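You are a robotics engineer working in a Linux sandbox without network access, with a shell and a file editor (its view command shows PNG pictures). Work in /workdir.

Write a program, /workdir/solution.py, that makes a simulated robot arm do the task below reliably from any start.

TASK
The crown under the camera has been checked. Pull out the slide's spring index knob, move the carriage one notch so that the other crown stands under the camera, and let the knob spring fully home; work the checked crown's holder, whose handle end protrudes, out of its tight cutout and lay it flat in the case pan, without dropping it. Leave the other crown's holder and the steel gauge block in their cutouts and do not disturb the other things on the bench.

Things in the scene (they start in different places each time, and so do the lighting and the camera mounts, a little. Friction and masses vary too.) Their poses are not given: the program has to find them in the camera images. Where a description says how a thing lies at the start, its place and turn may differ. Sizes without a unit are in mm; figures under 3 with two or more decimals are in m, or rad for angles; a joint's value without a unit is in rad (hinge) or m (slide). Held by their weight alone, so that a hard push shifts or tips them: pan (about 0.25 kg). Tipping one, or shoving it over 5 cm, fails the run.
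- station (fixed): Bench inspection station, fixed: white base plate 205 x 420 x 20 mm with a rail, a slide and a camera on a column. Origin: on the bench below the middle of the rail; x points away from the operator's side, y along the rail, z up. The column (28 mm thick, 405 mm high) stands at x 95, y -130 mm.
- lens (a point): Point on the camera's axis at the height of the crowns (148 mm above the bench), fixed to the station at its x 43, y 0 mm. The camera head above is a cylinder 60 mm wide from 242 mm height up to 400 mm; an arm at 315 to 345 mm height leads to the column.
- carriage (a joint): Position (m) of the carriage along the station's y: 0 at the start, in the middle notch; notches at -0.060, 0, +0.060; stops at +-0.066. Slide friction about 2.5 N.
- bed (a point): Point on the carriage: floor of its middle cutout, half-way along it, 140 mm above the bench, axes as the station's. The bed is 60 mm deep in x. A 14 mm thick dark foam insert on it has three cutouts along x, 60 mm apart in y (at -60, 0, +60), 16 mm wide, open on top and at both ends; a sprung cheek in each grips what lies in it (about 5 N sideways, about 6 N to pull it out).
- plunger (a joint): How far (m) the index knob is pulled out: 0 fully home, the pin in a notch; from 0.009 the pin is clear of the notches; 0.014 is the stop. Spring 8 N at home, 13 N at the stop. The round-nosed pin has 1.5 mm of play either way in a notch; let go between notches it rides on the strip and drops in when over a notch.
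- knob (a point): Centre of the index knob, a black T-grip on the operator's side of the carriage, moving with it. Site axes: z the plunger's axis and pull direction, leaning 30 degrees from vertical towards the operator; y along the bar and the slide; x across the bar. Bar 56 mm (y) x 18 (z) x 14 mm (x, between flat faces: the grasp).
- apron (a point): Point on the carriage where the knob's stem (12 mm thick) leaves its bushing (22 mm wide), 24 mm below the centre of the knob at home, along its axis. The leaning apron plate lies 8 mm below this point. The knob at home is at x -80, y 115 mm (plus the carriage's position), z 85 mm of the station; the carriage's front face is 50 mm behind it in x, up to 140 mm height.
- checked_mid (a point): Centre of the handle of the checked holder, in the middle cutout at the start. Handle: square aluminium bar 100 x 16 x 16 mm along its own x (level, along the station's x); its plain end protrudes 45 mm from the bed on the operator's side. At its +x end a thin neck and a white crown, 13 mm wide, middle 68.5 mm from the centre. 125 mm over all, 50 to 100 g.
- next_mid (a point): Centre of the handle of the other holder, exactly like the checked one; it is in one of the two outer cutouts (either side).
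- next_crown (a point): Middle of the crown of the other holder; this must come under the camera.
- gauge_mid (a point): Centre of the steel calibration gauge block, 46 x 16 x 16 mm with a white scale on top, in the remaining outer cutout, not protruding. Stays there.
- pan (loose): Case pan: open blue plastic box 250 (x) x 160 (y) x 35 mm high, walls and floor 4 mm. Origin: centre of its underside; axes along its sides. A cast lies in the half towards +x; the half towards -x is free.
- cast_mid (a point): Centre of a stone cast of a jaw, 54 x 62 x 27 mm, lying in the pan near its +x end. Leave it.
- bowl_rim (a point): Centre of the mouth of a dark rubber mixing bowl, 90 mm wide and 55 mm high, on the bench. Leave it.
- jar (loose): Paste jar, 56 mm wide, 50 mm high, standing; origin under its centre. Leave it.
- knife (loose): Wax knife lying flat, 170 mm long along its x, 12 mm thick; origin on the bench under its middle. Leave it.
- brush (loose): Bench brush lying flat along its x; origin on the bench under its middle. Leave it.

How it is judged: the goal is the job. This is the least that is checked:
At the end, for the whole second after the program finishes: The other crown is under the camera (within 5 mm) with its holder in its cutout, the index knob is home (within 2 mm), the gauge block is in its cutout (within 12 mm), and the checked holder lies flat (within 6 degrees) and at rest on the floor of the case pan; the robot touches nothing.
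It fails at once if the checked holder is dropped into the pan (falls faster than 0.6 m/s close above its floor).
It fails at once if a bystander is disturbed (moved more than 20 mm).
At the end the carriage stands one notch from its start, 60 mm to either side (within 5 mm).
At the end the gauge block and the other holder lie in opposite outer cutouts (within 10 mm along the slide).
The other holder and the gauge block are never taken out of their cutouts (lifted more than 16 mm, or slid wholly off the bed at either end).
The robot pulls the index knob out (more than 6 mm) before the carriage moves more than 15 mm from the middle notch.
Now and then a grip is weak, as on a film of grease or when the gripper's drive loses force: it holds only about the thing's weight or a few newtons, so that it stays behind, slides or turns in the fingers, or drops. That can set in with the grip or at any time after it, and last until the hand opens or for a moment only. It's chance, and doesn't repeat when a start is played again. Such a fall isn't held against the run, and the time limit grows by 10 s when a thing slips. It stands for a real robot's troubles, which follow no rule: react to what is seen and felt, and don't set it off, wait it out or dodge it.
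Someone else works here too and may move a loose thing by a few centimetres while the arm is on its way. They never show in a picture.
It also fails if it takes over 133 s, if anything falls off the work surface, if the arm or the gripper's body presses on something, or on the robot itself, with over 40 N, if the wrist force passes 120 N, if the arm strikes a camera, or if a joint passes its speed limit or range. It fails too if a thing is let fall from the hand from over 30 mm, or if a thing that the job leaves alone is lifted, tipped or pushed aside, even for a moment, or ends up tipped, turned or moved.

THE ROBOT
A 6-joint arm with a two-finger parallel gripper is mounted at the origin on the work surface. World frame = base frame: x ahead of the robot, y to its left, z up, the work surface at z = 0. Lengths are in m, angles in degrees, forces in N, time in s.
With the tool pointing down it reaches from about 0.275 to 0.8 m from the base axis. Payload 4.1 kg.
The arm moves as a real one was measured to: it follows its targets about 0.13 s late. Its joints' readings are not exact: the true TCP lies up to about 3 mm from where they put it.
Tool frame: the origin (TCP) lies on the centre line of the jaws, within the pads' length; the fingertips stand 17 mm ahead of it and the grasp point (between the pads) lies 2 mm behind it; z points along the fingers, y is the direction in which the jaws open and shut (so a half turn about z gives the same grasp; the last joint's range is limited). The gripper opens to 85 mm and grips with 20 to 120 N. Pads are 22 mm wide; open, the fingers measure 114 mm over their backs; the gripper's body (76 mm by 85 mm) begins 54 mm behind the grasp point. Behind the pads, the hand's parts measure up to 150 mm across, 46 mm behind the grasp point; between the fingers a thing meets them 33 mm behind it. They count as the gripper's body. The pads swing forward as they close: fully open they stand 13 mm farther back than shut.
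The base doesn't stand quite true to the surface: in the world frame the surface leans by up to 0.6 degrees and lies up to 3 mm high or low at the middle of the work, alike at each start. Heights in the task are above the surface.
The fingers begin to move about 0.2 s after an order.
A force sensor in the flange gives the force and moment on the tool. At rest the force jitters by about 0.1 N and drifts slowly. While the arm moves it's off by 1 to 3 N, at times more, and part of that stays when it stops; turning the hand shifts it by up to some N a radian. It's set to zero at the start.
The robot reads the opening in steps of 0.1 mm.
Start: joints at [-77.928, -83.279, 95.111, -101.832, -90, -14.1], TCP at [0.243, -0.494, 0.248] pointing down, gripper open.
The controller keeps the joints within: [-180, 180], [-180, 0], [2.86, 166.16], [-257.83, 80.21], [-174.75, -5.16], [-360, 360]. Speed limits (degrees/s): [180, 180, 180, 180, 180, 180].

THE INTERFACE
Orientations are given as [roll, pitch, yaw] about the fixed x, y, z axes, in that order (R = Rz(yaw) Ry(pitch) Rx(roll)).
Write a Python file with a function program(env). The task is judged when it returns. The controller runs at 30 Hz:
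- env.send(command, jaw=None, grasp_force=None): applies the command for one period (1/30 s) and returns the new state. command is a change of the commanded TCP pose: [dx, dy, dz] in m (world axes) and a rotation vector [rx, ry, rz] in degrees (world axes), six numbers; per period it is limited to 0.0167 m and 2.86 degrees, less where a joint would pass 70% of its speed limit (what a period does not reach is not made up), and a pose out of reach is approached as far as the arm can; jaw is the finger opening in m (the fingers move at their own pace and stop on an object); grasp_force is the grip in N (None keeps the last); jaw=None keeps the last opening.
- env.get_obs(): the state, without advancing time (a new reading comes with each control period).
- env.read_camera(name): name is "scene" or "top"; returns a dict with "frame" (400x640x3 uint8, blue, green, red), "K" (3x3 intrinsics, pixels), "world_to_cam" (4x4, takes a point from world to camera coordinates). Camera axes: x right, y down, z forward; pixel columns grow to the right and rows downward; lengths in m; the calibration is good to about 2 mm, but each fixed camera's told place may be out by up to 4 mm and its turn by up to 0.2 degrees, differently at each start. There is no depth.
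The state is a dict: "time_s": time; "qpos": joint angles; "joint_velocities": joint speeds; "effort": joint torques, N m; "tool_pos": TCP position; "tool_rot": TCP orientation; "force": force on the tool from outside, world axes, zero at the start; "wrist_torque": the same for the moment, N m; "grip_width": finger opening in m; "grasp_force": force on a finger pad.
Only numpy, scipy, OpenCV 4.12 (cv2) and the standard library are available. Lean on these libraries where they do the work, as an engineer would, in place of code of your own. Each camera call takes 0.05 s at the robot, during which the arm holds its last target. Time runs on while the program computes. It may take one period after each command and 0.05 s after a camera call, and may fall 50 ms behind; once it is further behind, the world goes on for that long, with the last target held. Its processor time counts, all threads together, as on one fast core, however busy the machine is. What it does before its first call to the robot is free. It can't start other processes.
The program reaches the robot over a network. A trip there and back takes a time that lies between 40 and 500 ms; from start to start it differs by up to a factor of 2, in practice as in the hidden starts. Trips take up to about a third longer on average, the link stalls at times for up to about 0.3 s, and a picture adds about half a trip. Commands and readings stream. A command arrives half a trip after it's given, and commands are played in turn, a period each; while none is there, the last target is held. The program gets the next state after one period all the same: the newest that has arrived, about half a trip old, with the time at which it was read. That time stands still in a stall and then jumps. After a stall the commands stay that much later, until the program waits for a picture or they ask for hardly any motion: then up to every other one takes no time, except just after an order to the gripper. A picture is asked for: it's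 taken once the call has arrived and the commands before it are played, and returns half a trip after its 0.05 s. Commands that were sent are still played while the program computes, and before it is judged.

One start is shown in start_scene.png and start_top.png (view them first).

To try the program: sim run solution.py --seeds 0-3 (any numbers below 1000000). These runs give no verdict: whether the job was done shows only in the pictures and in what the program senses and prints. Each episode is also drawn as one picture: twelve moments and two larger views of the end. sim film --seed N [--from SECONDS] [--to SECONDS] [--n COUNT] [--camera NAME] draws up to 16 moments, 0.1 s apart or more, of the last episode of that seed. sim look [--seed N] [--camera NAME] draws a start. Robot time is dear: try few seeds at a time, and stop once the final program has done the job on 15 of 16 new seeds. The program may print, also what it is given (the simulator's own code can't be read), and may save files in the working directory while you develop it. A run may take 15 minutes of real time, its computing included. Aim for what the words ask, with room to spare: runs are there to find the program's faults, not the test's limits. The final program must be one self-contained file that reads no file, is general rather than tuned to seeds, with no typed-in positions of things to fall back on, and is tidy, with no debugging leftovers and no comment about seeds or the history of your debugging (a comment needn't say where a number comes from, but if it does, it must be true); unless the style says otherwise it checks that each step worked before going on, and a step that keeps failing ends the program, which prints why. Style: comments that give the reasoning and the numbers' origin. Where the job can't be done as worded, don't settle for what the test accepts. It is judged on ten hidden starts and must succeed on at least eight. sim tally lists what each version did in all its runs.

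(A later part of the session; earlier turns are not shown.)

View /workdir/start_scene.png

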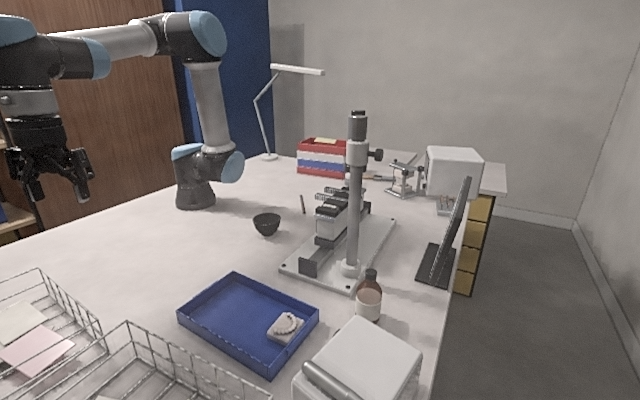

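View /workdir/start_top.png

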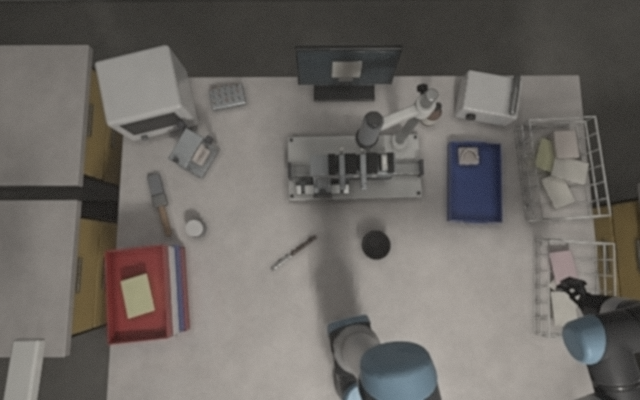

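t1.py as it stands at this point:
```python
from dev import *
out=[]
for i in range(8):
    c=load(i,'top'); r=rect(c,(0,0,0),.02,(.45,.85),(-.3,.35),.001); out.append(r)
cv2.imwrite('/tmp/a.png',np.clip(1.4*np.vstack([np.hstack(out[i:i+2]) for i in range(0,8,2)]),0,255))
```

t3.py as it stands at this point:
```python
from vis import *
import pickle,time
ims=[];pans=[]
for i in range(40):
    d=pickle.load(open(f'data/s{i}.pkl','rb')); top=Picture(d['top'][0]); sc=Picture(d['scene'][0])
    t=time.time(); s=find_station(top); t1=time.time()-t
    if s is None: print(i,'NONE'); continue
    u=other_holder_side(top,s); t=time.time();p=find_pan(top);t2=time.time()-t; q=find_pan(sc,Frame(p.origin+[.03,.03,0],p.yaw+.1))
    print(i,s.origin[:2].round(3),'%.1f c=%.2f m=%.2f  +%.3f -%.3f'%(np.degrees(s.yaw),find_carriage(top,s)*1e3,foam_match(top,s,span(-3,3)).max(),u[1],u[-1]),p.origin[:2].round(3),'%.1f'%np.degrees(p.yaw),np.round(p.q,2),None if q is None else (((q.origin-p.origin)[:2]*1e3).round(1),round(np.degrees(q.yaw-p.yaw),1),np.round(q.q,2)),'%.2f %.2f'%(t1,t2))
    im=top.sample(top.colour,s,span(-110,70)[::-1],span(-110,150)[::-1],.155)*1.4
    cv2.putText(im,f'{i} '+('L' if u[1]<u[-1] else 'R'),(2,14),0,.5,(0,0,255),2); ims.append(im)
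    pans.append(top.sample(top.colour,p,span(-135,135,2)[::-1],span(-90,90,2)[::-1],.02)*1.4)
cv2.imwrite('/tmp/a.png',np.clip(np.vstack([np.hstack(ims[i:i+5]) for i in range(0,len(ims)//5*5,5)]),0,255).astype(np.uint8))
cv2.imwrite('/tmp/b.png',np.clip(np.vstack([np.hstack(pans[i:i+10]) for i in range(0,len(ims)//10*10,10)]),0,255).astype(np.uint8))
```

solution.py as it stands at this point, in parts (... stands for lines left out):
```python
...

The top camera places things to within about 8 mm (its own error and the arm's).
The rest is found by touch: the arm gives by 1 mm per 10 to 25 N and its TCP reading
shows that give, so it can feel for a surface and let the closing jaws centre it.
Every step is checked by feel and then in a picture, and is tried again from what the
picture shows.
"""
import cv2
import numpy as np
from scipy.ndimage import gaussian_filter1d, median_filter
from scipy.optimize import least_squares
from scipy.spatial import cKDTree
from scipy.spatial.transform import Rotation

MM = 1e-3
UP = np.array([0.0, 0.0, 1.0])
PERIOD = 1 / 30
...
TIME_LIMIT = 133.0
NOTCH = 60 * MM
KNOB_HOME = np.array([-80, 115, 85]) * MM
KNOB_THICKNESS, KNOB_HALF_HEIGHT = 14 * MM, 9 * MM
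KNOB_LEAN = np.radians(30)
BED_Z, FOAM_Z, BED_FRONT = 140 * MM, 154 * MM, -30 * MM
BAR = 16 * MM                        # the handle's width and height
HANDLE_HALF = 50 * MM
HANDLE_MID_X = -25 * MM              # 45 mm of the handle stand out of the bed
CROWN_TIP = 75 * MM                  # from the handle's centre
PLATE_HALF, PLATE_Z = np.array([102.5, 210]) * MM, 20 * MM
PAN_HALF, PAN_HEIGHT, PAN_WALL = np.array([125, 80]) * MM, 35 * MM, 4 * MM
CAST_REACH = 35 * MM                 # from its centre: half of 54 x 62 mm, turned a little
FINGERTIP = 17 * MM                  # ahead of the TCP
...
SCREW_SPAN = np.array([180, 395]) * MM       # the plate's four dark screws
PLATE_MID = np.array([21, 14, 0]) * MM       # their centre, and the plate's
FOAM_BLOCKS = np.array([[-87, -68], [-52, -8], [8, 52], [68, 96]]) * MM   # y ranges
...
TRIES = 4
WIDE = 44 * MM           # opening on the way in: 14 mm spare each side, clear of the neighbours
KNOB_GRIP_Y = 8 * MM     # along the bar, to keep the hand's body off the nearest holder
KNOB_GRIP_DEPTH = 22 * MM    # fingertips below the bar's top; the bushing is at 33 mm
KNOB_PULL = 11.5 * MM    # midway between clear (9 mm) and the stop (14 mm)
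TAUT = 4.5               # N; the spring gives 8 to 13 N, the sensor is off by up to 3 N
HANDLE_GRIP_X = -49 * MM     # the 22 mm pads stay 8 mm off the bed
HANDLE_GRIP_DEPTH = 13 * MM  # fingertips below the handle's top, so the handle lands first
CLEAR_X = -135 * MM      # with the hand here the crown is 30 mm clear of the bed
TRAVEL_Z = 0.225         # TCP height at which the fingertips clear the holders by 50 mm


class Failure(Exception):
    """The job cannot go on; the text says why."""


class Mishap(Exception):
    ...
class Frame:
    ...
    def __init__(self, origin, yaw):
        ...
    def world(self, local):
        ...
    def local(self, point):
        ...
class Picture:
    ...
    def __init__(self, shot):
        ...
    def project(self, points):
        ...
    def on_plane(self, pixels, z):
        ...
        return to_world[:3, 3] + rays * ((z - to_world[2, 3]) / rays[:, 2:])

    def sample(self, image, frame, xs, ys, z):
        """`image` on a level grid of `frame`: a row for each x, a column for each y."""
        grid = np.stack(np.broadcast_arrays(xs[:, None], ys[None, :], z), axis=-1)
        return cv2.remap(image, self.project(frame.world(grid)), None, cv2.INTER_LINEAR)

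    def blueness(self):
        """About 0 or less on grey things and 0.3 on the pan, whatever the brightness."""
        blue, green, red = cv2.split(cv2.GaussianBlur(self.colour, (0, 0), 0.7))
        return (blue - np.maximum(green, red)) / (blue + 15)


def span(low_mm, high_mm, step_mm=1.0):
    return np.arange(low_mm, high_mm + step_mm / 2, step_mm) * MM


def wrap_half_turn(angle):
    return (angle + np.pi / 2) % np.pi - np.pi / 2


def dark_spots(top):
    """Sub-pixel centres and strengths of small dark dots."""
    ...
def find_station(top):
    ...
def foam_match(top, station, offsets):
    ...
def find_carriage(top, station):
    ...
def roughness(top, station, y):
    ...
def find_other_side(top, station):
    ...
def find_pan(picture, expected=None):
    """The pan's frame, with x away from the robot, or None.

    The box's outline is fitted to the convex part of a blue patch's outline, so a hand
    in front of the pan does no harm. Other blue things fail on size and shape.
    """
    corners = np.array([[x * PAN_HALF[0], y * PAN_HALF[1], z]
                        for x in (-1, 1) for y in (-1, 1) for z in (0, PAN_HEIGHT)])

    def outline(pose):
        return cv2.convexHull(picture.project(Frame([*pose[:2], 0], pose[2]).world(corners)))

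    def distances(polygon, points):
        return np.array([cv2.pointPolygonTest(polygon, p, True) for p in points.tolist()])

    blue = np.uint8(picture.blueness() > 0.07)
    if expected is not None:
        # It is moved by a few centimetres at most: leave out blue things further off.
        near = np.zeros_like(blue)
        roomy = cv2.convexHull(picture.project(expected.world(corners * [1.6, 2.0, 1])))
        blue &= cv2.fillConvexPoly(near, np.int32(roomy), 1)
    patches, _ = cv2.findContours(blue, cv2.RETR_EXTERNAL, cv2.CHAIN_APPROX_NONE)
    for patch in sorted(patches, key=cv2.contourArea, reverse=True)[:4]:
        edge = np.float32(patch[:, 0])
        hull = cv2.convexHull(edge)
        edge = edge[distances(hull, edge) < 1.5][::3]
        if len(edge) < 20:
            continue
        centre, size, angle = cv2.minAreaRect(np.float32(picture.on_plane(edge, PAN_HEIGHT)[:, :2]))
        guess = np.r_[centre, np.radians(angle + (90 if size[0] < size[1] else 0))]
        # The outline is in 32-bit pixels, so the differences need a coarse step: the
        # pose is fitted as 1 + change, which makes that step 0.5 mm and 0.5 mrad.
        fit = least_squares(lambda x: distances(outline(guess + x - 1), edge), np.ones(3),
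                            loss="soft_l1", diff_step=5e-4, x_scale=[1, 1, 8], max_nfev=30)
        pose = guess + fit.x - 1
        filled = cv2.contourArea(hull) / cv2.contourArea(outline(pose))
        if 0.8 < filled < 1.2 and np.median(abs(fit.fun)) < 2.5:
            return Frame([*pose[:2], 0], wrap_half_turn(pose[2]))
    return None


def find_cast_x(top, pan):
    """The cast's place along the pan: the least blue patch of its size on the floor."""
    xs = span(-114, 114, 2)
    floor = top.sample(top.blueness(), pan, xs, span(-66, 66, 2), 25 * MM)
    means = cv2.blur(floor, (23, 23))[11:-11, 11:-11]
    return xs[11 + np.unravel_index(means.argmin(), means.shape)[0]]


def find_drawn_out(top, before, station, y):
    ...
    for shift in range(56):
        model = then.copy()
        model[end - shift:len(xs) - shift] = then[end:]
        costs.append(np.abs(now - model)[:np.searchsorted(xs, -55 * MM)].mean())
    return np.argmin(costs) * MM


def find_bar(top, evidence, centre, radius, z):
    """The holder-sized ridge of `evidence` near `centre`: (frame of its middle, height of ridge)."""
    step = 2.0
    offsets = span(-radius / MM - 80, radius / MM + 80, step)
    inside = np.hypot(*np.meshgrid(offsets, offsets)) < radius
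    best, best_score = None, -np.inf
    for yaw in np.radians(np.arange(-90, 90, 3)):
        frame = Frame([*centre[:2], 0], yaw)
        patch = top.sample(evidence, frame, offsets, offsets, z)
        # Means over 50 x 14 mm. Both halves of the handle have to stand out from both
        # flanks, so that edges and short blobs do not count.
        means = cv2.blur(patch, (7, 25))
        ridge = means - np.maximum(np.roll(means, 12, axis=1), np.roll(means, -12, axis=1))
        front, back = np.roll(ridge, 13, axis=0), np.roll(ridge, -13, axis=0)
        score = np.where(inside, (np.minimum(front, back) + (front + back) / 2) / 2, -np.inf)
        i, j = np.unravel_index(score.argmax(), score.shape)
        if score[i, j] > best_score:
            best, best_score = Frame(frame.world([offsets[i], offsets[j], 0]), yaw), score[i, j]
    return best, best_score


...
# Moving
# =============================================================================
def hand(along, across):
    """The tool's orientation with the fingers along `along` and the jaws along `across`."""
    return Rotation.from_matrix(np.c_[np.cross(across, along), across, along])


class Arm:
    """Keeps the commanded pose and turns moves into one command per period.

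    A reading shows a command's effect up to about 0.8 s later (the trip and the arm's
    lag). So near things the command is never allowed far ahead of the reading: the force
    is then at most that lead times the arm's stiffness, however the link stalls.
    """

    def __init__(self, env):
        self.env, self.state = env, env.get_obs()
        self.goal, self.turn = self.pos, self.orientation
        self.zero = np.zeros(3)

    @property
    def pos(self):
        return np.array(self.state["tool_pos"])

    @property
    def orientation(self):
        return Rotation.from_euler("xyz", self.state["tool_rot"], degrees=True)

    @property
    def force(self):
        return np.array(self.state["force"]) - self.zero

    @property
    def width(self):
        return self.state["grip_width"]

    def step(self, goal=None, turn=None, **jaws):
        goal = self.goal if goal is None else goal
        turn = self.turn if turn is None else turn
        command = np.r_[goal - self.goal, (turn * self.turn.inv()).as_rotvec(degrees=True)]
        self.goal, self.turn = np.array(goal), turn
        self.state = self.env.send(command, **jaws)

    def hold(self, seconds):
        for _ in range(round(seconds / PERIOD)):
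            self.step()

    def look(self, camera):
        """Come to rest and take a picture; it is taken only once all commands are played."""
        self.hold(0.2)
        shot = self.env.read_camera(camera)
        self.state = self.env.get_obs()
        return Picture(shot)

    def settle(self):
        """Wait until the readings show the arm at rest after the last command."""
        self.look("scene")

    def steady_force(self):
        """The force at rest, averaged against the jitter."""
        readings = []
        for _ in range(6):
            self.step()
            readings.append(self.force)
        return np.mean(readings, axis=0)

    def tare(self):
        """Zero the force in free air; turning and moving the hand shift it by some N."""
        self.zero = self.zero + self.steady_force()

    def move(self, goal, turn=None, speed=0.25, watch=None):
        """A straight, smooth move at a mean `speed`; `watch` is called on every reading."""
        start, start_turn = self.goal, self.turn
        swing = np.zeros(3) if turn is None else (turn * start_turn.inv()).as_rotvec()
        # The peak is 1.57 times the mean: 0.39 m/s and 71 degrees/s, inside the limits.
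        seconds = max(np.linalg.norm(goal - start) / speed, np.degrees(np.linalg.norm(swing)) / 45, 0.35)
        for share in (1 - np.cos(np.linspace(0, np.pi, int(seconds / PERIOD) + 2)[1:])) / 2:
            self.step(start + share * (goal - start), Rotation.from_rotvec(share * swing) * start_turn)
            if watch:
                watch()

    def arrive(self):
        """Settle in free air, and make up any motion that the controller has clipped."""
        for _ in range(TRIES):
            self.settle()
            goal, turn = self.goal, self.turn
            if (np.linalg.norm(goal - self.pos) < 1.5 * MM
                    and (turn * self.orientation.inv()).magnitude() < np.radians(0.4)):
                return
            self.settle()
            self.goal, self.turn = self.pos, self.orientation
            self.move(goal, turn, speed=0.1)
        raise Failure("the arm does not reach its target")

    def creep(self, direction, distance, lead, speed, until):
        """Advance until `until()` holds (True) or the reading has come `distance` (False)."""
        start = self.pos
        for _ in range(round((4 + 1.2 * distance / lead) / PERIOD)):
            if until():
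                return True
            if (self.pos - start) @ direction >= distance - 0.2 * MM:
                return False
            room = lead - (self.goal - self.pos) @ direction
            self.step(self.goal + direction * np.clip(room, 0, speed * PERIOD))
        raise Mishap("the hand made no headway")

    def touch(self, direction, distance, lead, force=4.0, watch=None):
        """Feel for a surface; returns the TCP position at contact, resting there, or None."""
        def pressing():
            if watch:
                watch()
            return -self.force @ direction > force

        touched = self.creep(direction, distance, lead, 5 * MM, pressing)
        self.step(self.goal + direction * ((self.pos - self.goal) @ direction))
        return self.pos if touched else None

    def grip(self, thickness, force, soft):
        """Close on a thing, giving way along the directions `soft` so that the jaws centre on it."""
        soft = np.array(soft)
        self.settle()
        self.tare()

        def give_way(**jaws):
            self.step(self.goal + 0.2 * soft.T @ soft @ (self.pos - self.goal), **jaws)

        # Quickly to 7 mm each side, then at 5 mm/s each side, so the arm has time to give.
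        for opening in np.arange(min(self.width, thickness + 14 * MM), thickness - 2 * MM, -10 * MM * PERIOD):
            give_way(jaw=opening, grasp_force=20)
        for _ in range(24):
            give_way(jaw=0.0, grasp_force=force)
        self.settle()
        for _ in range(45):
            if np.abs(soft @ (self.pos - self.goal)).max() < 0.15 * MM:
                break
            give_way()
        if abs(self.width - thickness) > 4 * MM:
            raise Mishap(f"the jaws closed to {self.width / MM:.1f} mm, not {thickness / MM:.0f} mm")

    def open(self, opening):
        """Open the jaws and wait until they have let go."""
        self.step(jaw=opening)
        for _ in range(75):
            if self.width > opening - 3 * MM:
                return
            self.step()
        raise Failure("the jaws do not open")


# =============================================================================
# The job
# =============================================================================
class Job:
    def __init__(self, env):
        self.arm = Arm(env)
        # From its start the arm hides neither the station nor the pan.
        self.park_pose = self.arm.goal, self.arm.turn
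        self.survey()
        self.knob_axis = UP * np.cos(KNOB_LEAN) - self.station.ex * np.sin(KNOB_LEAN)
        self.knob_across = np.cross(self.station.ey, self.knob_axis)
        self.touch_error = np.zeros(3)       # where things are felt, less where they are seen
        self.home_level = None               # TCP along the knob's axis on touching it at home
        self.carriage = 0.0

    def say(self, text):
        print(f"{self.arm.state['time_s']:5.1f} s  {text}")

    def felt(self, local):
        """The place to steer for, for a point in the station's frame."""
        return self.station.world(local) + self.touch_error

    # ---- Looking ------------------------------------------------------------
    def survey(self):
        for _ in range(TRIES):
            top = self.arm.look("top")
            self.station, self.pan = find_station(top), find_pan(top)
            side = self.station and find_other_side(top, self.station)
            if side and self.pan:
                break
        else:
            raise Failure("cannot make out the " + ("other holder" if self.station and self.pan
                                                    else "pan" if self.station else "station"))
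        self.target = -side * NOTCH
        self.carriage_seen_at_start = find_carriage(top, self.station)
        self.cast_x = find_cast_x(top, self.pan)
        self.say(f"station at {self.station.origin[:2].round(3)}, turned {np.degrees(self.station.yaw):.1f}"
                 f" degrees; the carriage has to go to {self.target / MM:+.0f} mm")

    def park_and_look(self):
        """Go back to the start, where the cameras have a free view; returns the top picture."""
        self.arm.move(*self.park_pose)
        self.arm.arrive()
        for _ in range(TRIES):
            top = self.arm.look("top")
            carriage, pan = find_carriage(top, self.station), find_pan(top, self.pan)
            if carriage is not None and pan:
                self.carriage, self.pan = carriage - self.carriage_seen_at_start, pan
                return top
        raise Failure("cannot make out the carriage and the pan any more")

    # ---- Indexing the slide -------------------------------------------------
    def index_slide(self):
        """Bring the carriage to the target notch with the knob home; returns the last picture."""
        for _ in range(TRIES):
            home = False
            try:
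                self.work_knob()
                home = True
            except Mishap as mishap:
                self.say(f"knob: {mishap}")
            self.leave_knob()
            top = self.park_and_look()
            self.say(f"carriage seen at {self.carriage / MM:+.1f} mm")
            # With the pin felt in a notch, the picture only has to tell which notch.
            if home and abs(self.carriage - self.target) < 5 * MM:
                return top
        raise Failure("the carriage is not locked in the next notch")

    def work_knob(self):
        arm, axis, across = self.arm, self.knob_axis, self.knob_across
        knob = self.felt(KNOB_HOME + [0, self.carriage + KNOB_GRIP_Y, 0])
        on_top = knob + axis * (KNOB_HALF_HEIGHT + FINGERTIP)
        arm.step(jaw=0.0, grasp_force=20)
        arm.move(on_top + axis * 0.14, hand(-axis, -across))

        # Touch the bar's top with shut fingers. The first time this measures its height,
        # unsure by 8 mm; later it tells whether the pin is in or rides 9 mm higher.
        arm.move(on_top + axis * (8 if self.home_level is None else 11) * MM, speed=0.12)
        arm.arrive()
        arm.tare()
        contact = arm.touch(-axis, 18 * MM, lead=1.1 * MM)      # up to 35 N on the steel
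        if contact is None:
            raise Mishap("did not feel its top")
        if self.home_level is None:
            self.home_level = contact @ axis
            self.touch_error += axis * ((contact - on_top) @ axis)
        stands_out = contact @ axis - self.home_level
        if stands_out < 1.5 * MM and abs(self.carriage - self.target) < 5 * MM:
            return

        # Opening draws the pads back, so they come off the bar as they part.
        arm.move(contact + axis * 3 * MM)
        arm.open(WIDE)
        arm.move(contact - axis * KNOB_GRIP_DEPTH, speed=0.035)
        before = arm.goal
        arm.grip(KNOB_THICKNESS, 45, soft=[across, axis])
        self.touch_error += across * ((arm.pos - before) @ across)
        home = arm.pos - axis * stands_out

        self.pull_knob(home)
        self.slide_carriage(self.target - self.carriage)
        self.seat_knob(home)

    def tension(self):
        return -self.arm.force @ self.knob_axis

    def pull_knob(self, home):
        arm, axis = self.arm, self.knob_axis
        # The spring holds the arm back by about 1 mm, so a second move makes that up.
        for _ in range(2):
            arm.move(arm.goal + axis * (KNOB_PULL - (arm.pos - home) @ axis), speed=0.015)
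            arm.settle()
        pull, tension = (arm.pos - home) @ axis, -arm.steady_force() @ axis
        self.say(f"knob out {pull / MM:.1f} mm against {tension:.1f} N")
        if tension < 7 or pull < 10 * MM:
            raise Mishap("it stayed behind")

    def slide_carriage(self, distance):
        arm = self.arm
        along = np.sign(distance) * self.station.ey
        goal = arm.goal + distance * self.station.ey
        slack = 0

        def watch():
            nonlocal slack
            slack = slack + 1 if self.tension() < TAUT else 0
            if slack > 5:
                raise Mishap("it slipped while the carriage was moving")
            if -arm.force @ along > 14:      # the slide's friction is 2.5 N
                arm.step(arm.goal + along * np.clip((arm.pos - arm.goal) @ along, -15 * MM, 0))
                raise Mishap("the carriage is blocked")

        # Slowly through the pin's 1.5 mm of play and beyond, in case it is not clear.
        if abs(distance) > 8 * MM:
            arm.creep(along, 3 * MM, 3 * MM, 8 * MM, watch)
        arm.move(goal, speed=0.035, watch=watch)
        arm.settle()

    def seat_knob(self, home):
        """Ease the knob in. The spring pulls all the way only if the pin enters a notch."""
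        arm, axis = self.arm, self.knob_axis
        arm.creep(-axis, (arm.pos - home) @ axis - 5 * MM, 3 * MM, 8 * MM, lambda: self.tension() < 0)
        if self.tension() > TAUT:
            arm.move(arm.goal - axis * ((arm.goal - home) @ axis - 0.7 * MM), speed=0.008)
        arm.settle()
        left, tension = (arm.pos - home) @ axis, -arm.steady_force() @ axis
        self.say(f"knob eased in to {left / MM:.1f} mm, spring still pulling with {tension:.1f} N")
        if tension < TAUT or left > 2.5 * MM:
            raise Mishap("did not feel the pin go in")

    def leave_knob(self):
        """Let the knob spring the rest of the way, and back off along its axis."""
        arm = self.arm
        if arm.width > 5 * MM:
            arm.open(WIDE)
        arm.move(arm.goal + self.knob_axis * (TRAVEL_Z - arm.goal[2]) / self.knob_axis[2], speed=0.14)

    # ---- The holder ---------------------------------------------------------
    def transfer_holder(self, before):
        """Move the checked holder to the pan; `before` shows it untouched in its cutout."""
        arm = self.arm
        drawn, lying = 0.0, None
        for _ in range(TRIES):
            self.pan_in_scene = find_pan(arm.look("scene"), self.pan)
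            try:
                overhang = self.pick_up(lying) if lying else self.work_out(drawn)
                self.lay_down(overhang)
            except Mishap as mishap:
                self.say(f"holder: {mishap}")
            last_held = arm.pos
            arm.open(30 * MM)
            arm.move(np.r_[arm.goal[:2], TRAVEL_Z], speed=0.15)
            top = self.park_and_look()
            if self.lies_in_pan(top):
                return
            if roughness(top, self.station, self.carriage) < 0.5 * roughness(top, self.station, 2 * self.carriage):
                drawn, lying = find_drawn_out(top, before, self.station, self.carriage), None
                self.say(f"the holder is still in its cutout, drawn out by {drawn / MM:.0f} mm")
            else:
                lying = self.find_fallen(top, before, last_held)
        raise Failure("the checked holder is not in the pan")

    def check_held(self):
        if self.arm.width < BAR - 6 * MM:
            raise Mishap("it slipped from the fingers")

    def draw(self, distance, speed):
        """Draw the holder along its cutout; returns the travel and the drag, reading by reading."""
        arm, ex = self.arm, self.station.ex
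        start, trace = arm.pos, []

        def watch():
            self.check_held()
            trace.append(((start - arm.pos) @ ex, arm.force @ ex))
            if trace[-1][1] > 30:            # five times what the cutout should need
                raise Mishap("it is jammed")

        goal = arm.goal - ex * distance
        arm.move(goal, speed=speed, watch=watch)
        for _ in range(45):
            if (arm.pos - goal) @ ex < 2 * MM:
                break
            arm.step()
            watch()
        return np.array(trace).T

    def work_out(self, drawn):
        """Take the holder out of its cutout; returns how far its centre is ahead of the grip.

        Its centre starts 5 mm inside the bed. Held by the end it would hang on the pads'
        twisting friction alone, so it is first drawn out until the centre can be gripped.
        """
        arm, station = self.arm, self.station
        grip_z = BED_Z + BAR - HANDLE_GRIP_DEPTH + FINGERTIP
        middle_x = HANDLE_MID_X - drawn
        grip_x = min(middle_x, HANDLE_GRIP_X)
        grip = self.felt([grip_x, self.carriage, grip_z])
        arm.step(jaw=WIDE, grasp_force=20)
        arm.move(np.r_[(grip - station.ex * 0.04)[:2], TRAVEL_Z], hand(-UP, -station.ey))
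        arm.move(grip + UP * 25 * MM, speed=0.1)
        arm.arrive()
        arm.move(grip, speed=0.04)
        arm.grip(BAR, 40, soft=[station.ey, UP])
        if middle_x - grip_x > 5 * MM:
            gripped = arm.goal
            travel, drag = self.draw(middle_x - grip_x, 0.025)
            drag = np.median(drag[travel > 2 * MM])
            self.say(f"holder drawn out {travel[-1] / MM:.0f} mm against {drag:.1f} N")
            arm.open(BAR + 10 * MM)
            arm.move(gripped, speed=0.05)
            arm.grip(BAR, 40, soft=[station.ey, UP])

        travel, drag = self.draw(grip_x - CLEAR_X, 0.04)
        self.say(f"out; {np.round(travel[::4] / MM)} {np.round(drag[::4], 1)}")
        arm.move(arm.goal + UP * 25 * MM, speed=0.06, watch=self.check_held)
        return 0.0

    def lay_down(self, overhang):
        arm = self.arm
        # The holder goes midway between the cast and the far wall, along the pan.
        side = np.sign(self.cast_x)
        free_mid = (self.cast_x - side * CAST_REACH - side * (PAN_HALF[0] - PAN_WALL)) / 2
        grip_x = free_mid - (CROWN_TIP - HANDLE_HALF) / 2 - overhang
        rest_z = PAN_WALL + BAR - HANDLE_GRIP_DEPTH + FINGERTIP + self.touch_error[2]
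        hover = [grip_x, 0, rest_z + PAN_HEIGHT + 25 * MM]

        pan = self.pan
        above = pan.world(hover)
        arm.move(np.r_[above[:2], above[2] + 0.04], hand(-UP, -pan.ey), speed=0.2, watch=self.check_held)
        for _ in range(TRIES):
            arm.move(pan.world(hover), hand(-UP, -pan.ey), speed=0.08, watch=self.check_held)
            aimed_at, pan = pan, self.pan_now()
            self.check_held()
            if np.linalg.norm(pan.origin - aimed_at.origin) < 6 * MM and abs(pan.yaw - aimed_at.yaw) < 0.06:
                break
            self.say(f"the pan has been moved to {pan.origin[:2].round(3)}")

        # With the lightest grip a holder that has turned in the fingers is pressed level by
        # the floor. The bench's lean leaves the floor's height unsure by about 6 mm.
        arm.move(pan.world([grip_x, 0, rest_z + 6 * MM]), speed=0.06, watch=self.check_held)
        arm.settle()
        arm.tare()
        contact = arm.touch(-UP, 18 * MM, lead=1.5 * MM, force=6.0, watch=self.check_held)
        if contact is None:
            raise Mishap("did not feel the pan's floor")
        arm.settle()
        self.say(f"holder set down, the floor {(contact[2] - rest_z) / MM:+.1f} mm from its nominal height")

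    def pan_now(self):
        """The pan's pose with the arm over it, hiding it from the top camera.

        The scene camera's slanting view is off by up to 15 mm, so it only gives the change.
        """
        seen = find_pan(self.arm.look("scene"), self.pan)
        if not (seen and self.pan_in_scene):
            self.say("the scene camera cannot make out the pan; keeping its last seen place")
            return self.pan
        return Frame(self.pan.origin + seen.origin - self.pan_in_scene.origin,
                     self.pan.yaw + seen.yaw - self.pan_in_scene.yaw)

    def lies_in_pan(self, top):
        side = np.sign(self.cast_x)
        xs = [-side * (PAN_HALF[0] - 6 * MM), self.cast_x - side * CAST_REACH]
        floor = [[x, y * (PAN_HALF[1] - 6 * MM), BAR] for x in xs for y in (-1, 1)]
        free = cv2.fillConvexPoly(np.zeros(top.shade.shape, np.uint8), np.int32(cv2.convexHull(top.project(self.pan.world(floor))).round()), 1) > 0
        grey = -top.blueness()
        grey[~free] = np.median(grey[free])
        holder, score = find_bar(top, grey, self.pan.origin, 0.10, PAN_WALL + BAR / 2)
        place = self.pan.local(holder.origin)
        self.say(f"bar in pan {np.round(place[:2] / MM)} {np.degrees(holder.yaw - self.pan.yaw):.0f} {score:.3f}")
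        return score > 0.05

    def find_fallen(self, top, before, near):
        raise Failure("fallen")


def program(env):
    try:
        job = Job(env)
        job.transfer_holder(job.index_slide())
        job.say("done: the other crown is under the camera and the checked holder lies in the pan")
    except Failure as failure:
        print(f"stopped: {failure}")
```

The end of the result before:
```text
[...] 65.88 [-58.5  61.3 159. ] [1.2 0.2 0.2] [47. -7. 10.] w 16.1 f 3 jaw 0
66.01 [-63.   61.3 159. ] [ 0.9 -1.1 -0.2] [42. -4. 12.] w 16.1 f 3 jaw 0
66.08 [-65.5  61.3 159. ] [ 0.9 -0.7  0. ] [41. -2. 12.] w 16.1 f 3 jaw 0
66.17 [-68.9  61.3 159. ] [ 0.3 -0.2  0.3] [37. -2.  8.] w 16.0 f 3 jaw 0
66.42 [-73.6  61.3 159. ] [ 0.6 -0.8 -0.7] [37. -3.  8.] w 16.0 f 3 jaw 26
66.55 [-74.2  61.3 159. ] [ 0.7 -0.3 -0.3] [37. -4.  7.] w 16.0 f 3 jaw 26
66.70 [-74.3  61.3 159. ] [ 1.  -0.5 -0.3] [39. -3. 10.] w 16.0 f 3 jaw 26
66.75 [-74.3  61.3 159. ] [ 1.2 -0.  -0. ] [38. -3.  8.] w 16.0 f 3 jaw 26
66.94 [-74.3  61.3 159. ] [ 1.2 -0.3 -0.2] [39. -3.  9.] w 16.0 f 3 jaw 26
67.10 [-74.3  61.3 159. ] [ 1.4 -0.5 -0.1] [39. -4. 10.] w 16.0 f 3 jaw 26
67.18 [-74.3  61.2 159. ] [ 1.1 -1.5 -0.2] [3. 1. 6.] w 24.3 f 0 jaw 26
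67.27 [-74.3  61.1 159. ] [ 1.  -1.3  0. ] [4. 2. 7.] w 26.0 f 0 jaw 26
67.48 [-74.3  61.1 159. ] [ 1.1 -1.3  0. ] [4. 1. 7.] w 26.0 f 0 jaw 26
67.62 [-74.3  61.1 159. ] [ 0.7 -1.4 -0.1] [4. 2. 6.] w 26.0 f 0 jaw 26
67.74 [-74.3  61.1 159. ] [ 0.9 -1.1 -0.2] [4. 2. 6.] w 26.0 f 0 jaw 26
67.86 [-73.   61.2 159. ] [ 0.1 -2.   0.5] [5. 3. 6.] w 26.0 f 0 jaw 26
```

```bash
cd /workdir; cat > t6.py <<'E'
from solution import *
import pickle
rows=[]
for k in (6,7):
    log,pics=pickle.load(open(f'data/r{k}.pkl','rb')); tops=[Picture(c) for n,o,c in pics if n=='top']; s=find_station(tops[0])
    ims=[t.sample(t.colour,s,span(-140,70,.5)[::-1],span(-130,40,.5)[::-1],.156)*1.5 for t in tops[1:4]]
    rows.append(np.hstack(ims+[128+3*(ims[1]-ims[0])]))
cv2.imwrite('/tmp/a.png',np.clip(np.vstack(rows),0,255).astype(np.uint8))
E
python3 t6.py
```

View /tmp/a.png

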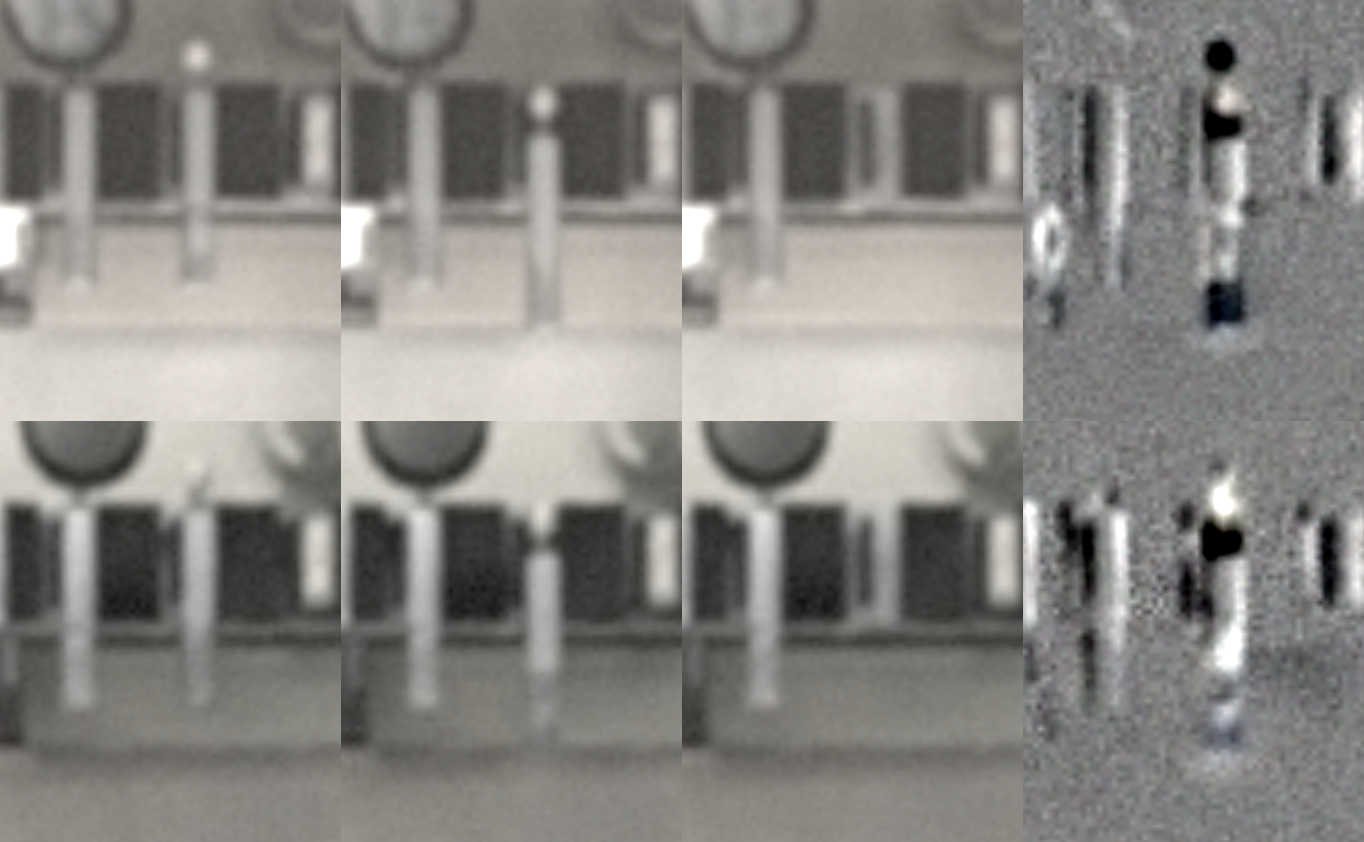

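```bash
cd /workdir; python3 - <<'E'
s=open('solution.py').read()
def rep(a,b,n=1):
    global s
    assert s.count(a)==n,(a,s.count(a)); s=s.replace(a,b)
def between(a,b,new):
    global s
    i=s.index(a); j=s.index(b,i); s=s[:i]+new+s[j:]

between("def find_cast_x(","def find_bar(",'''def find_cast(top, pan):
    """The cast's (x, y) in the pan: the least blue patch of its size on the floor."""
    xs, ys = span(-114, 114, 2), span(-66, 66, 2)
    means = cv2.blur(top.sample(top.blueness(), pan, xs, ys, 25 * MM), (23, 23))[11:-11, 11:-11]
    i, j = np.unravel_index(means.argmin(), means.shape)
    return np.array([xs[11 + i], ys[11 + j]])


def find_drawn_out(top, station, y):
    """How far the holder in the cutout at y has been drawn out.

    Its thin neck, 56 mm from the handle's centre, shows as a dark gap once it is over
    the bed. Without a gap it has hardly moved.
    """
    xs = span(-35, 35)
    profile = top.sample(top.shade, station, xs, y + span(-5, 5), BED_Z + BAR / 2).mean(axis=1)
    gap = np.minimum(profile[:-22], profile[22:]) - profile[11:-11]
    return HANDLE_MID_X + 56 * MM - xs[11 + gap.argmax()] if gap.max() > 0.12 else 0.0


''')
rep('''    def blueness(self):''','''    def covered_by(self, frame, low, high):
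        """The pixels covered by a box between two corners in `frame`."""
        outline = cv2.convexHull(self.project(frame.world(box_corners(low, high))))
        return cv2.fillConvexPoly(np.zeros(self.shade.shape, np.uint8), np.int32(outline.round()), 1) > 0

    def blueness(self):''')
rep('''def wrap_half_turn(''','''def box_corners(low, high):
    return np.array(list(itertools.product(*zip(low, high))))


def wrap_half_turn(''')
rep("import cv2\n","import itertools\nfrom collections import namedtuple\n\nimport cv2\n")
rep('''    corners = np.array([[x * PAN_HALF[0], y * PAN_HALF[1], z]
                        for x in (-1, 1) for y in (-1, 1) for z in (0, PAN_HEIGHT)])
''','''    corners = box_corners([*-PAN_HALF, 0], [*PAN_HALF, PAN_HEIGHT])
''')
between("    blue = np.uint8(picture.blueness() > 0.07)","    patches, _",'''    blue = picture.blueness() > 0.07
    if expected is not None:
        # It is moved by a few centimetres at most: leave out blue things further off.
        reach = PAN_HALF + 80 * MM
        blue &= picture.covered_by(expected, [*-reach, 0], [*reach, PAN_HEIGHT])
''')
rep("cv2.findContours(blue,","cv2.findContours(np.uint8(blue),")
rep("self.cast_x = find_cast_x(top, self.pan)","self.cast = find_cast(top, self.pan)")

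between("    def grip(self","    def open(self",'''    def grip(self, thickness, force, soft):
        """Close on a thing, giving way along the directions `soft` so that the jaws centre on it.

        A grip that turns out weak is opened and made again, before anything hangs on it.
        """
        soft = np.array(soft)

        def give_way(**jaws):
            self.step(self.goal + 0.2 * soft.T @ soft @ (self.pos - self.goal), **jaws)
            return np.linalg.norm(soft @ self.force)

        for _ in range(TRIES):
            self.settle()
            self.tare()
            # Quickly to 7 mm each side, then at 4 mm/s each side, pausing while one finger
            # pushes, so that the arm has time to give.
            opening, push = min(self.width, thickness + 14 * MM), 0.0
            for _ in range(round(6 / PERIOD)):
                opening -= 8 * MM * PERIOD * (push < 10)
                push = give_way(jaw=opening, grasp_force=20)
                if opening < thickness - 1 * MM:
                    break
            for _ in range(round(0.8 / PERIOD)):
                give_way(jaw=0.0, grasp_force=force)
            self.settle()
            for _ in range(round(2 / PERIOD)):
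                if give_way() < 6:
                    break
            if abs(self.width - thickness) > 4 * MM:
                raise Mishap(f"the jaws closed to {self.width / MM:.1f} mm, not {thickness / MM:.0f} mm")
            if self.firm:
                return
            self.say(f"the grip is weak ({self.state['grasp_force']:.0f} N): gripping again")
            self.open(thickness + 10 * MM)
        raise Mishap("the grip stays weak")

''')
rep('''    def step(self, goal=None''','''    @property
    def firm(self):
        """False when the pads press with clearly less than the least grip, 20 N."""
        return self.state["grasp_force"] > 14

    def say(self, text):
        print(f"{self.state['time_s']:5.1f} s  {text}")

    def step(self, goal=None''')
rep('''    def say(self, text):
        print(f"{self.arm.state['time_s']:5.1f} s  {text}")

''','')
rep("        self.arm = Arm(env)\n","        self.arm = Arm(env)\n        self.say = self.arm.say\n")

between("    def seat_knob(","    def leave_knob(",'''    def seat_knob(self, home):
        """Ease the knob in. The spring pulls all the way only if the pin enters a notch.

        It is eased to 2 mm from home, not to 0: the bench's lean and the error in the
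        station's turn shift home by up to 1 mm from one notch to the next.
        """
        arm, axis = self.arm, self.knob_axis
        arm.creep(-axis, (arm.pos - home) @ axis - 6 * MM, 2.5 * MM, 8 * MM, lambda: self.tension() < 0)
        if self.tension() > TAUT:
            arm.move(arm.goal - axis * ((arm.goal - home) @ axis - 2 * MM), speed=0.008)
        arm.settle()
        left, tension = (arm.pos - home) @ axis, -arm.steady_force() @ axis
        self.say(f"knob eased in to {left / MM:.1f} mm, the spring still pulling with {tension:.1f} N")
        if tension < TAUT or left > 3.5 * MM:
            raise Mishap("did not feel the pin go in")

''')

between("    # ---- The holder ---","def program(",'''    # ---- The holder ---------------------------------------------------------
    def transfer_holder(self, before):
        """Move the checked holder to the pan; `before` shows it untouched in its cutout."""
        arm = self.arm
        drawn, fallen = 0.0, None
        for _ in range(TRIES):
            self.pan_in_scene = find_pan(arm.look("scene"), self.pan)
            set_down = False
            try:
                self.lay_down(self.pick_up(fallen) if fallen else self.work_out(drawn))
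                set_down = True
            except Mishap as mishap:
                self.say(f"holder: {mishap}")
            last_held = arm.pos
            self.leave_holder()
            if set_down and arm.state["time_s"] > TIME_LIMIT - 6:
                self.say("no time for a last look")
                return
            top = self.park_and_look()
            if abs(self.carriage - self.target) > 5 * MM:
                raise Failure("the carriage has left its notch")
            if self.lies_in_pan(top, set_down):
                return
            if self.still_in_cutout(top, before):
                drawn, fallen = find_drawn_out(top, self.station, self.carriage), None
                self.say(f"the holder is still in its cutout, drawn out by {drawn / MM:.0f} mm")
            else:
                fallen = self.find_fallen(top, before, last_held)
                self.say(f"the holder lies at {fallen.origin[:2].round(3)}")
        raise Failure("the checked holder is not in the pan")

    def leave_holder(self):
        """Open, and back off along the fingers."""
        arm = self.arm
        arm.open(max(30 * MM, arm.width))
        back = -arm.turn.apply(UP)
        arm.move(arm.goal + back * (TRAVEL_Z - arm.goal[2]) / back[2], speed=0.15)

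    def check_held(self):
        if self.arm.width < BAR - 6 * MM:
            raise Mishap("it slipped from the fingers")

    def work_out(self, drawn):
        """Take the holder out along its cutout, where the cheek's drag puts no twist on the grip.

        Its centre starts 5 mm inside the bed. Held by the end it would hang on the pads'
        twisting friction alone, so it is first drawn out until the centre can be gripped.
        """
        arm, ex = self.arm, self.station.ex
        grip_x = min(HANDLE_MID_X - drawn, HANDLE_GRIP_X)
        grip = self.felt([grip_x, self.carriage, BED_Z + TIP_CLEARANCE + FINGERTIP])
        arm.step(jaw=WIDE, grasp_force=20)
        arm.move(np.r_[(grip - ex * 0.04)[:2], TRAVEL_Z], hand(-UP, -self.station.ey))
        arm.move(grip + UP * 25 * MM, speed=0.1)
        arm.arrive()
        arm.move(grip, speed=0.04)

        trace = []

        def watch():
            self.check_held()
            trace.append(((grip - arm.pos) @ ex, arm.force @ ex, arm.firm))
            if arm.force @ ex > 30:          # five times what the cutout should need
                raise Mishap("it is jammed")

        for _ in range(TRIES):
            arm.grip(BAR, HOLDER_GRIP, soft=[self.station.ey, UP])
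            gripped, trace = arm.goal, []
            to_go = HANDLE_MID_X - drawn - grip_x
            if to_go < 6 * MM:
                break
            arm.move(gripped - ex * to_go, speed=0.025, watch=watch)
            for _ in range(round(1.5 / PERIOD)):
                if trace[-1][0] > to_go - 1.5 * MM:
                    break
                arm.step()
                watch()
            # The holder has come along for as long as the grip was firm.
            travel, drag, firm = np.array(trace).T
            drawn += np.diff(travel) @ firm[1:]
            self.say(f"holder drawn out to {drawn / MM:.0f} mm against {np.median(drag[travel > 2 * MM]):.1f} N")
            arm.open(BAR + 10 * MM)
            arm.move(gripped, speed=0.05)
        else:
            raise Mishap("it keeps staying behind")

        # Level until the crown is off the bed, then up over the other holder's handle.
        arm.move(gripped - ex * (grip_x - BED_FRONT + CROWN_TIP + 10 * MM), speed=0.045, watch=watch)
        arm.move(arm.goal - ex * 35 * MM + UP * 25 * MM, speed=0.05, watch=watch)
        # The drag ends as the handle's far end leaves the bed, which shows where the
        # holder sits in the fingers even if it has slid in them.
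        travel, drag, _ = np.array(trace).T
        dragging = median_filter(drag, 5) > np.median(drag[-10:]) + 2.5
        ahead = BED_FRONT - HANDLE_HALF - (grip_x - travel[dragging].max()) if dragging.any() else 0.0
        self.say(f"holder out, its centre {ahead / MM:+.0f} mm from the grip")
        return Hold(np.clip(ahead, -15 * MM, 40 * MM), 0.0)

    def lay_down(self, hold):
        arm = self.arm
        # The holder goes along the pan, midway between the cast and the wall opposite.
        side = np.sign(self.cast[0])
        free_mid = (self.cast[0] - side * (CAST_REACH + PAN_HALF[0] - PAN_WALL)) / 2
        grip_x = free_mid - (CROWN_TIP - HANDLE_HALF) / 2 - hold.ahead
        rest = np.array([grip_x, 0, PAN_WALL + TIP_CLEARANCE + tip_drop(hold.lean)])

        def go(pan, height, speed):
            arm.move(pan.world(rest + UP * height) + self.touch_error, leaning_hand(pan, hold.lean),
                     speed=speed, watch=self.check_held)

        # Over the 55 mm bowl, then just over the rim for a fresh look: the pan may have been moved.
        pan = self.pan
        go(pan, 100 * MM, 0.2)
        for _ in range(TRIES):
            go(pan, PAN_HEIGHT + 25 * MM, 0.08)
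            aimed_at, pan = pan, self.pan_now()
            self.check_held()
            if np.linalg.norm(pan.origin - aimed_at.origin) < 6 * MM and abs(pan.yaw - aimed_at.yaw) < 0.06:
                break
            self.say(f"the pan has been moved to {pan.origin[:2].round(3)}")

        # The bench's lean leaves the floor's height unsure by about 5 mm. A holder that has
        # turned in the fingers is pressed level by the floor on the way.
        go(pan, 5 * MM, 0.06)
        arm.settle()
        arm.tare()
        if arm.touch(-UP, 18 * MM, lead=1.5 * MM, force=6.0, watch=self.check_held) is None:
            raise Mishap("did not feel the pan's floor")
        arm.settle()
        self.say(f"holder set down {(arm.pos - rest - self.touch_error)[2] / MM:+.1f} mm from the expected height")

    def pan_now(self):
        """The pan's pose while the arm hides it from the top camera.

        The scene camera's slanting view is off by up to 17 mm, so it only gives the change.
        """
        seen = find_pan(self.arm.look("scene"), self.pan)
        if not (seen and self.pan_in_scene):
            self.say("the scene camera cannot make out the pan; keeping its last seen place")
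            return self.pan
        return Frame(self.pan.origin + seen.origin - self.pan_in_scene.origin,
                     self.pan.yaw + seen.yaw - self.pan_in_scene.yaw)

    # ---- Where is the holder now? -------------------------------------------
    def find_in_pan(self, top):
        """The holder as a grey bar on the pan's blue floor, or None."""
        inner = PAN_HALF - 2 * PAN_WALL
        floor = top.covered_by(self.pan, [*-inner, BAR], [*inner, BAR])
        floor &= ~top.covered_by(self.pan, [*self.cast - CAST_REACH, 0], [*self.cast + CAST_REACH, 27 * MM])
        grey = -top.blueness()
        grey[~floor] = np.median(grey[floor])
        holder, ridge = find_bar(top, grey, self.pan.origin, 0.11, PAN_WALL + BAR / 2)
        # An empty floor gives up to 0.04, the holder about 0.2.
        return holder if ridge > 0.06 else None

    def lies_in_pan(self, top, set_down):
        """Is it on the pan's floor? If it fell there, it has to be clear of the rim and the cast."""
        holder = self.find_in_pan(top)
        if holder is None or set_down:
            return holder is not None
        points = self.pan.local(holder.world(np.outer(span(-68, 68, 4), [1, 0, 0])))[:, :2]
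        return (abs(points) < PAN_HALF - PAN_WALL).all() and (abs(points - self.cast) > CAST_REACH).any(axis=1).all()

    def still_in_cutout(self, top, before):
        """Does the cutout look more as it did with the holder than like the gauge's?"""
        full = roughness(before, self.station, self.carriage)
        empty = roughness(top, self.station, 2 * self.carriage)
        return roughness(top, self.station, self.carriage) < np.sqrt(full * empty)

    def find_fallen(self, top, before, near):
        """A dropped holder: the bar-shaped change in the picture near where it was lost."""
        in_pan = self.find_in_pan(top)
        if in_pan:
            return in_pan
        change = abs(cv2.GaussianBlur(top.shade - before.shade, (0, 0), 0.8))
        # The emptied cutout and the edges of a moved pan are bar-shaped changes too.
        quiet = top.covered_by(self.station, [-35 * MM, self.carriage - 0.1, BED_Z],
                               [55 * MM, self.carriage + 0.1, FOAM_Z])
        quiet |= cv2.dilate(np.uint8(np.maximum(top.blueness(), before.blueness()) > 0.07), np.ones((5, 5))) > 0
        change[quiet] = np.median(change)
        holder, ridge = find_bar(top, change, near, 0.18, BAR)
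        self.say(f"RIDGE {ridge:.3f}")
        if ridge < 0.03:
            raise Failure("the holder has slipped and is nowhere to be seen")
        return holder

    def pick_up(self, holder):
        """Pick a dropped holder up by its middle."""
        arm = self.arm
        x, y, _ = self.station.local(holder.origin)
        by_station = x > -0.15 and abs(y - PLATE_MID[1]) < PLATE_HALF[1] + 0.05
        if by_station and x > -55 * MM:
            raise Failure("the holder has fallen under the carriage, where the hand does not fit")
        # By the station the hand leans away, to keep its body off the carriage and the other holder.
        lean = np.radians(25) * (holder.ex @ self.station.ex) if by_station else 0.0
        by_pan = (abs(self.pan.local(holder.origin)[:2]) < PAN_HALF + WIDE).all()
        highest = PAN_HEIGHT if by_pan else PLATE_Z if by_station else 0.0
        turn = leaning_hand(holder, lean)
        along = turn.apply(UP)
        # The pads grip about 8 mm ahead of the TCP; that is what has to be over the middle.
        low = np.r_[(holder.origin - along * 8 * MM)[:2], tip_drop(lean)] + self.touch_error
        start = low + UP * (highest + 4 * MM)
        arm.step(jaw=WIDE, grasp_force=20)
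        arm.move(start - along * (TRAVEL_Z - start[2]) / -along[2], turn)
        arm.move(start - along * 25 * MM, speed=0.12)
        arm.arrive()
        arm.move(start, speed=0.04)
        arm.settle()
        arm.tare()
        ground = arm.touch(-UP, highest + 20 * MM, lead=2 * MM)
        if ground is None:
            raise Mishap("did not feel what it lies on")
        # Closing from this opening swings the pads about 3 mm further down.
        arm.move(ground + UP * (TIP_CLEARANCE + 3 * MM))
        arm.grip(BAR, HOLDER_GRIP, soft=[holder.ey])
        clear = arm.goal + UP * 20 * MM
        arm.move(clear, speed=0.04, watch=self.check_held)
        if by_station:
            clear = clear - self.station.ex * (x + 0.17)
        arm.move(np.r_[clear[:2], 0.12], speed=0.1, watch=self.check_held)
        # Which end has the crown is not known, so the handle goes in the middle of the free floor.
        return Hold(-(CROWN_TIP - HANDLE_HALF) / 2, lean)


''')
rep('''class Arm:''','''def leaning_hand(frame, lean):
    """Jaws along the frame's y, the fingers pointing down and by `lean` towards its x."""
    return hand(frame.ex * np.sin(lean) - UP * np.cos(lean), -frame.ey)


def tip_drop(lean):
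    """How far the lowest corner of the 22 mm wide fingertips is below the TCP."""
    return FINGERTIP * np.cos(lean) + 11 * MM * abs(np.sin(lean))


# How the holder sits in the hand: how far its centre is ahead of the grip, and the hand's lean.
Hold = namedtuple("Hold", "ahead lean")


class Arm:''')
between("HANDLE_GRIP_DEPTH =","TRAVEL_Z =",'''HOLDER_GRIP = 40         # N; pulls the 6 N with room to spare, yet lets the floor level the holder
TIP_CLEARANCE = 3 * MM   # fingertips above the handle's underside, so the handle lands first
''')
open('solution.py','w').write(s)
E
cat > t7.py <<'E'
from solution import *
import pickle,glob
class A: 
    def say(s,t): print(t)
for k in range(1,11):
    log,pics=pickle.load(open(f'data/r{k}.pkl','rb')); tops=[Picture(c) for n,o,c in pics if n=='top']
    j=Job.__new__(Job); j.station=find_station(tops[0]); j.pan=find_pan(tops[0]); j.cast=find_cast(tops[0],j.pan)
    out=[]
    for t in tops[1:]:
        j.carriage=find_carriage(t,j.station); j.pan=find_pan(t,j.pan)
        out.append((bool(j.still_in_cutout(t,tops[1])),round(find_drawn_out(t,j.station,j.carriage)*1e3),round(float(roughness(t,j.station,j.carriage)),2),bool(j.lies_in_pan(t,True)),bool(j.lies_in_pan(t,False))))
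    print(k,out)
import solution
fb=solution.find_bar; R=[]
solution.find_bar=lambda *a:(lambda r:(R.append(round(float(r[1]),3)),r)[1])(fb(*a))
for i in range(40):
    t=Picture(pickle.load(open(f'data/s{i}.pkl','rb'))['top'][0]); j.pan=find_pan(t); j.cast=find_cast(t,j.pan); j.find_in_pan(t); s=find_station(t)
    d=find_drawn_out(t,s,0),find_drawn_out(t,s,find_other_side(t,s)*.06)
    if max(d)>0: print(i,d)
print(sorted(R))
E
python3 t7.py
```

```text
1 [(True, 0, 0.19, False, False), (False, 0, 1.05, True, True)]
2 [(True, 0, 0.19, False, False), (False, 27, 1.0, True, True)]
3 [(True, 0, 0.24, False, False), (True, 0, 0.24, False, False), (False, 0, 1.03, True, True)]
4 [(True, 0, 0.2, False, False), (True, 0, 0.21, False, False), (False, 0, 1.01, True, True)]
5 [(True, 0, 0.2, False, False), (True, 0, 0.2, False, False), (False, 0, 1.07, True, True)]
6 [(True, 0, 0.26, False, False), (True, 22, 0.04, False, False), (False, 0, 0.82, True, True)]
7 [(True, 0, 0.28, False, False), (True, 21, 0.08, False, False), (False, 0, 1.15, True, False)]
8 [(True, 0, 0.26, False, False), (True, 0, 0.26, False, False), (False, 0, 1.26, True, True)]
9 [(True, 0, 0.24, False, False), (False, 0, 0.95, True, True)]
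10 [(True, 0, 0.19, False, False), (True, 0, 0.19, False, False), (False, 0, 0.85, True, False)]
[0.008, 0.01, 0.011, 0.011, 0.012, 0.012, 0.013, 0.015, 0.015, 0.015, 0.017, 0.017, 0.017, 0.018, 0.018, 0.018, 0.019, 0.02, 0.02, 0.023, 0.023, 0.023, 0.023, 0.024, 0.024, 0.026, 0.027, 0.029, 0.03, 0.031, 0.031, 0.033, 0.034, 0.035, 0.036, 0.038, 0.038, 0.039, 0.043, 0.047]
```

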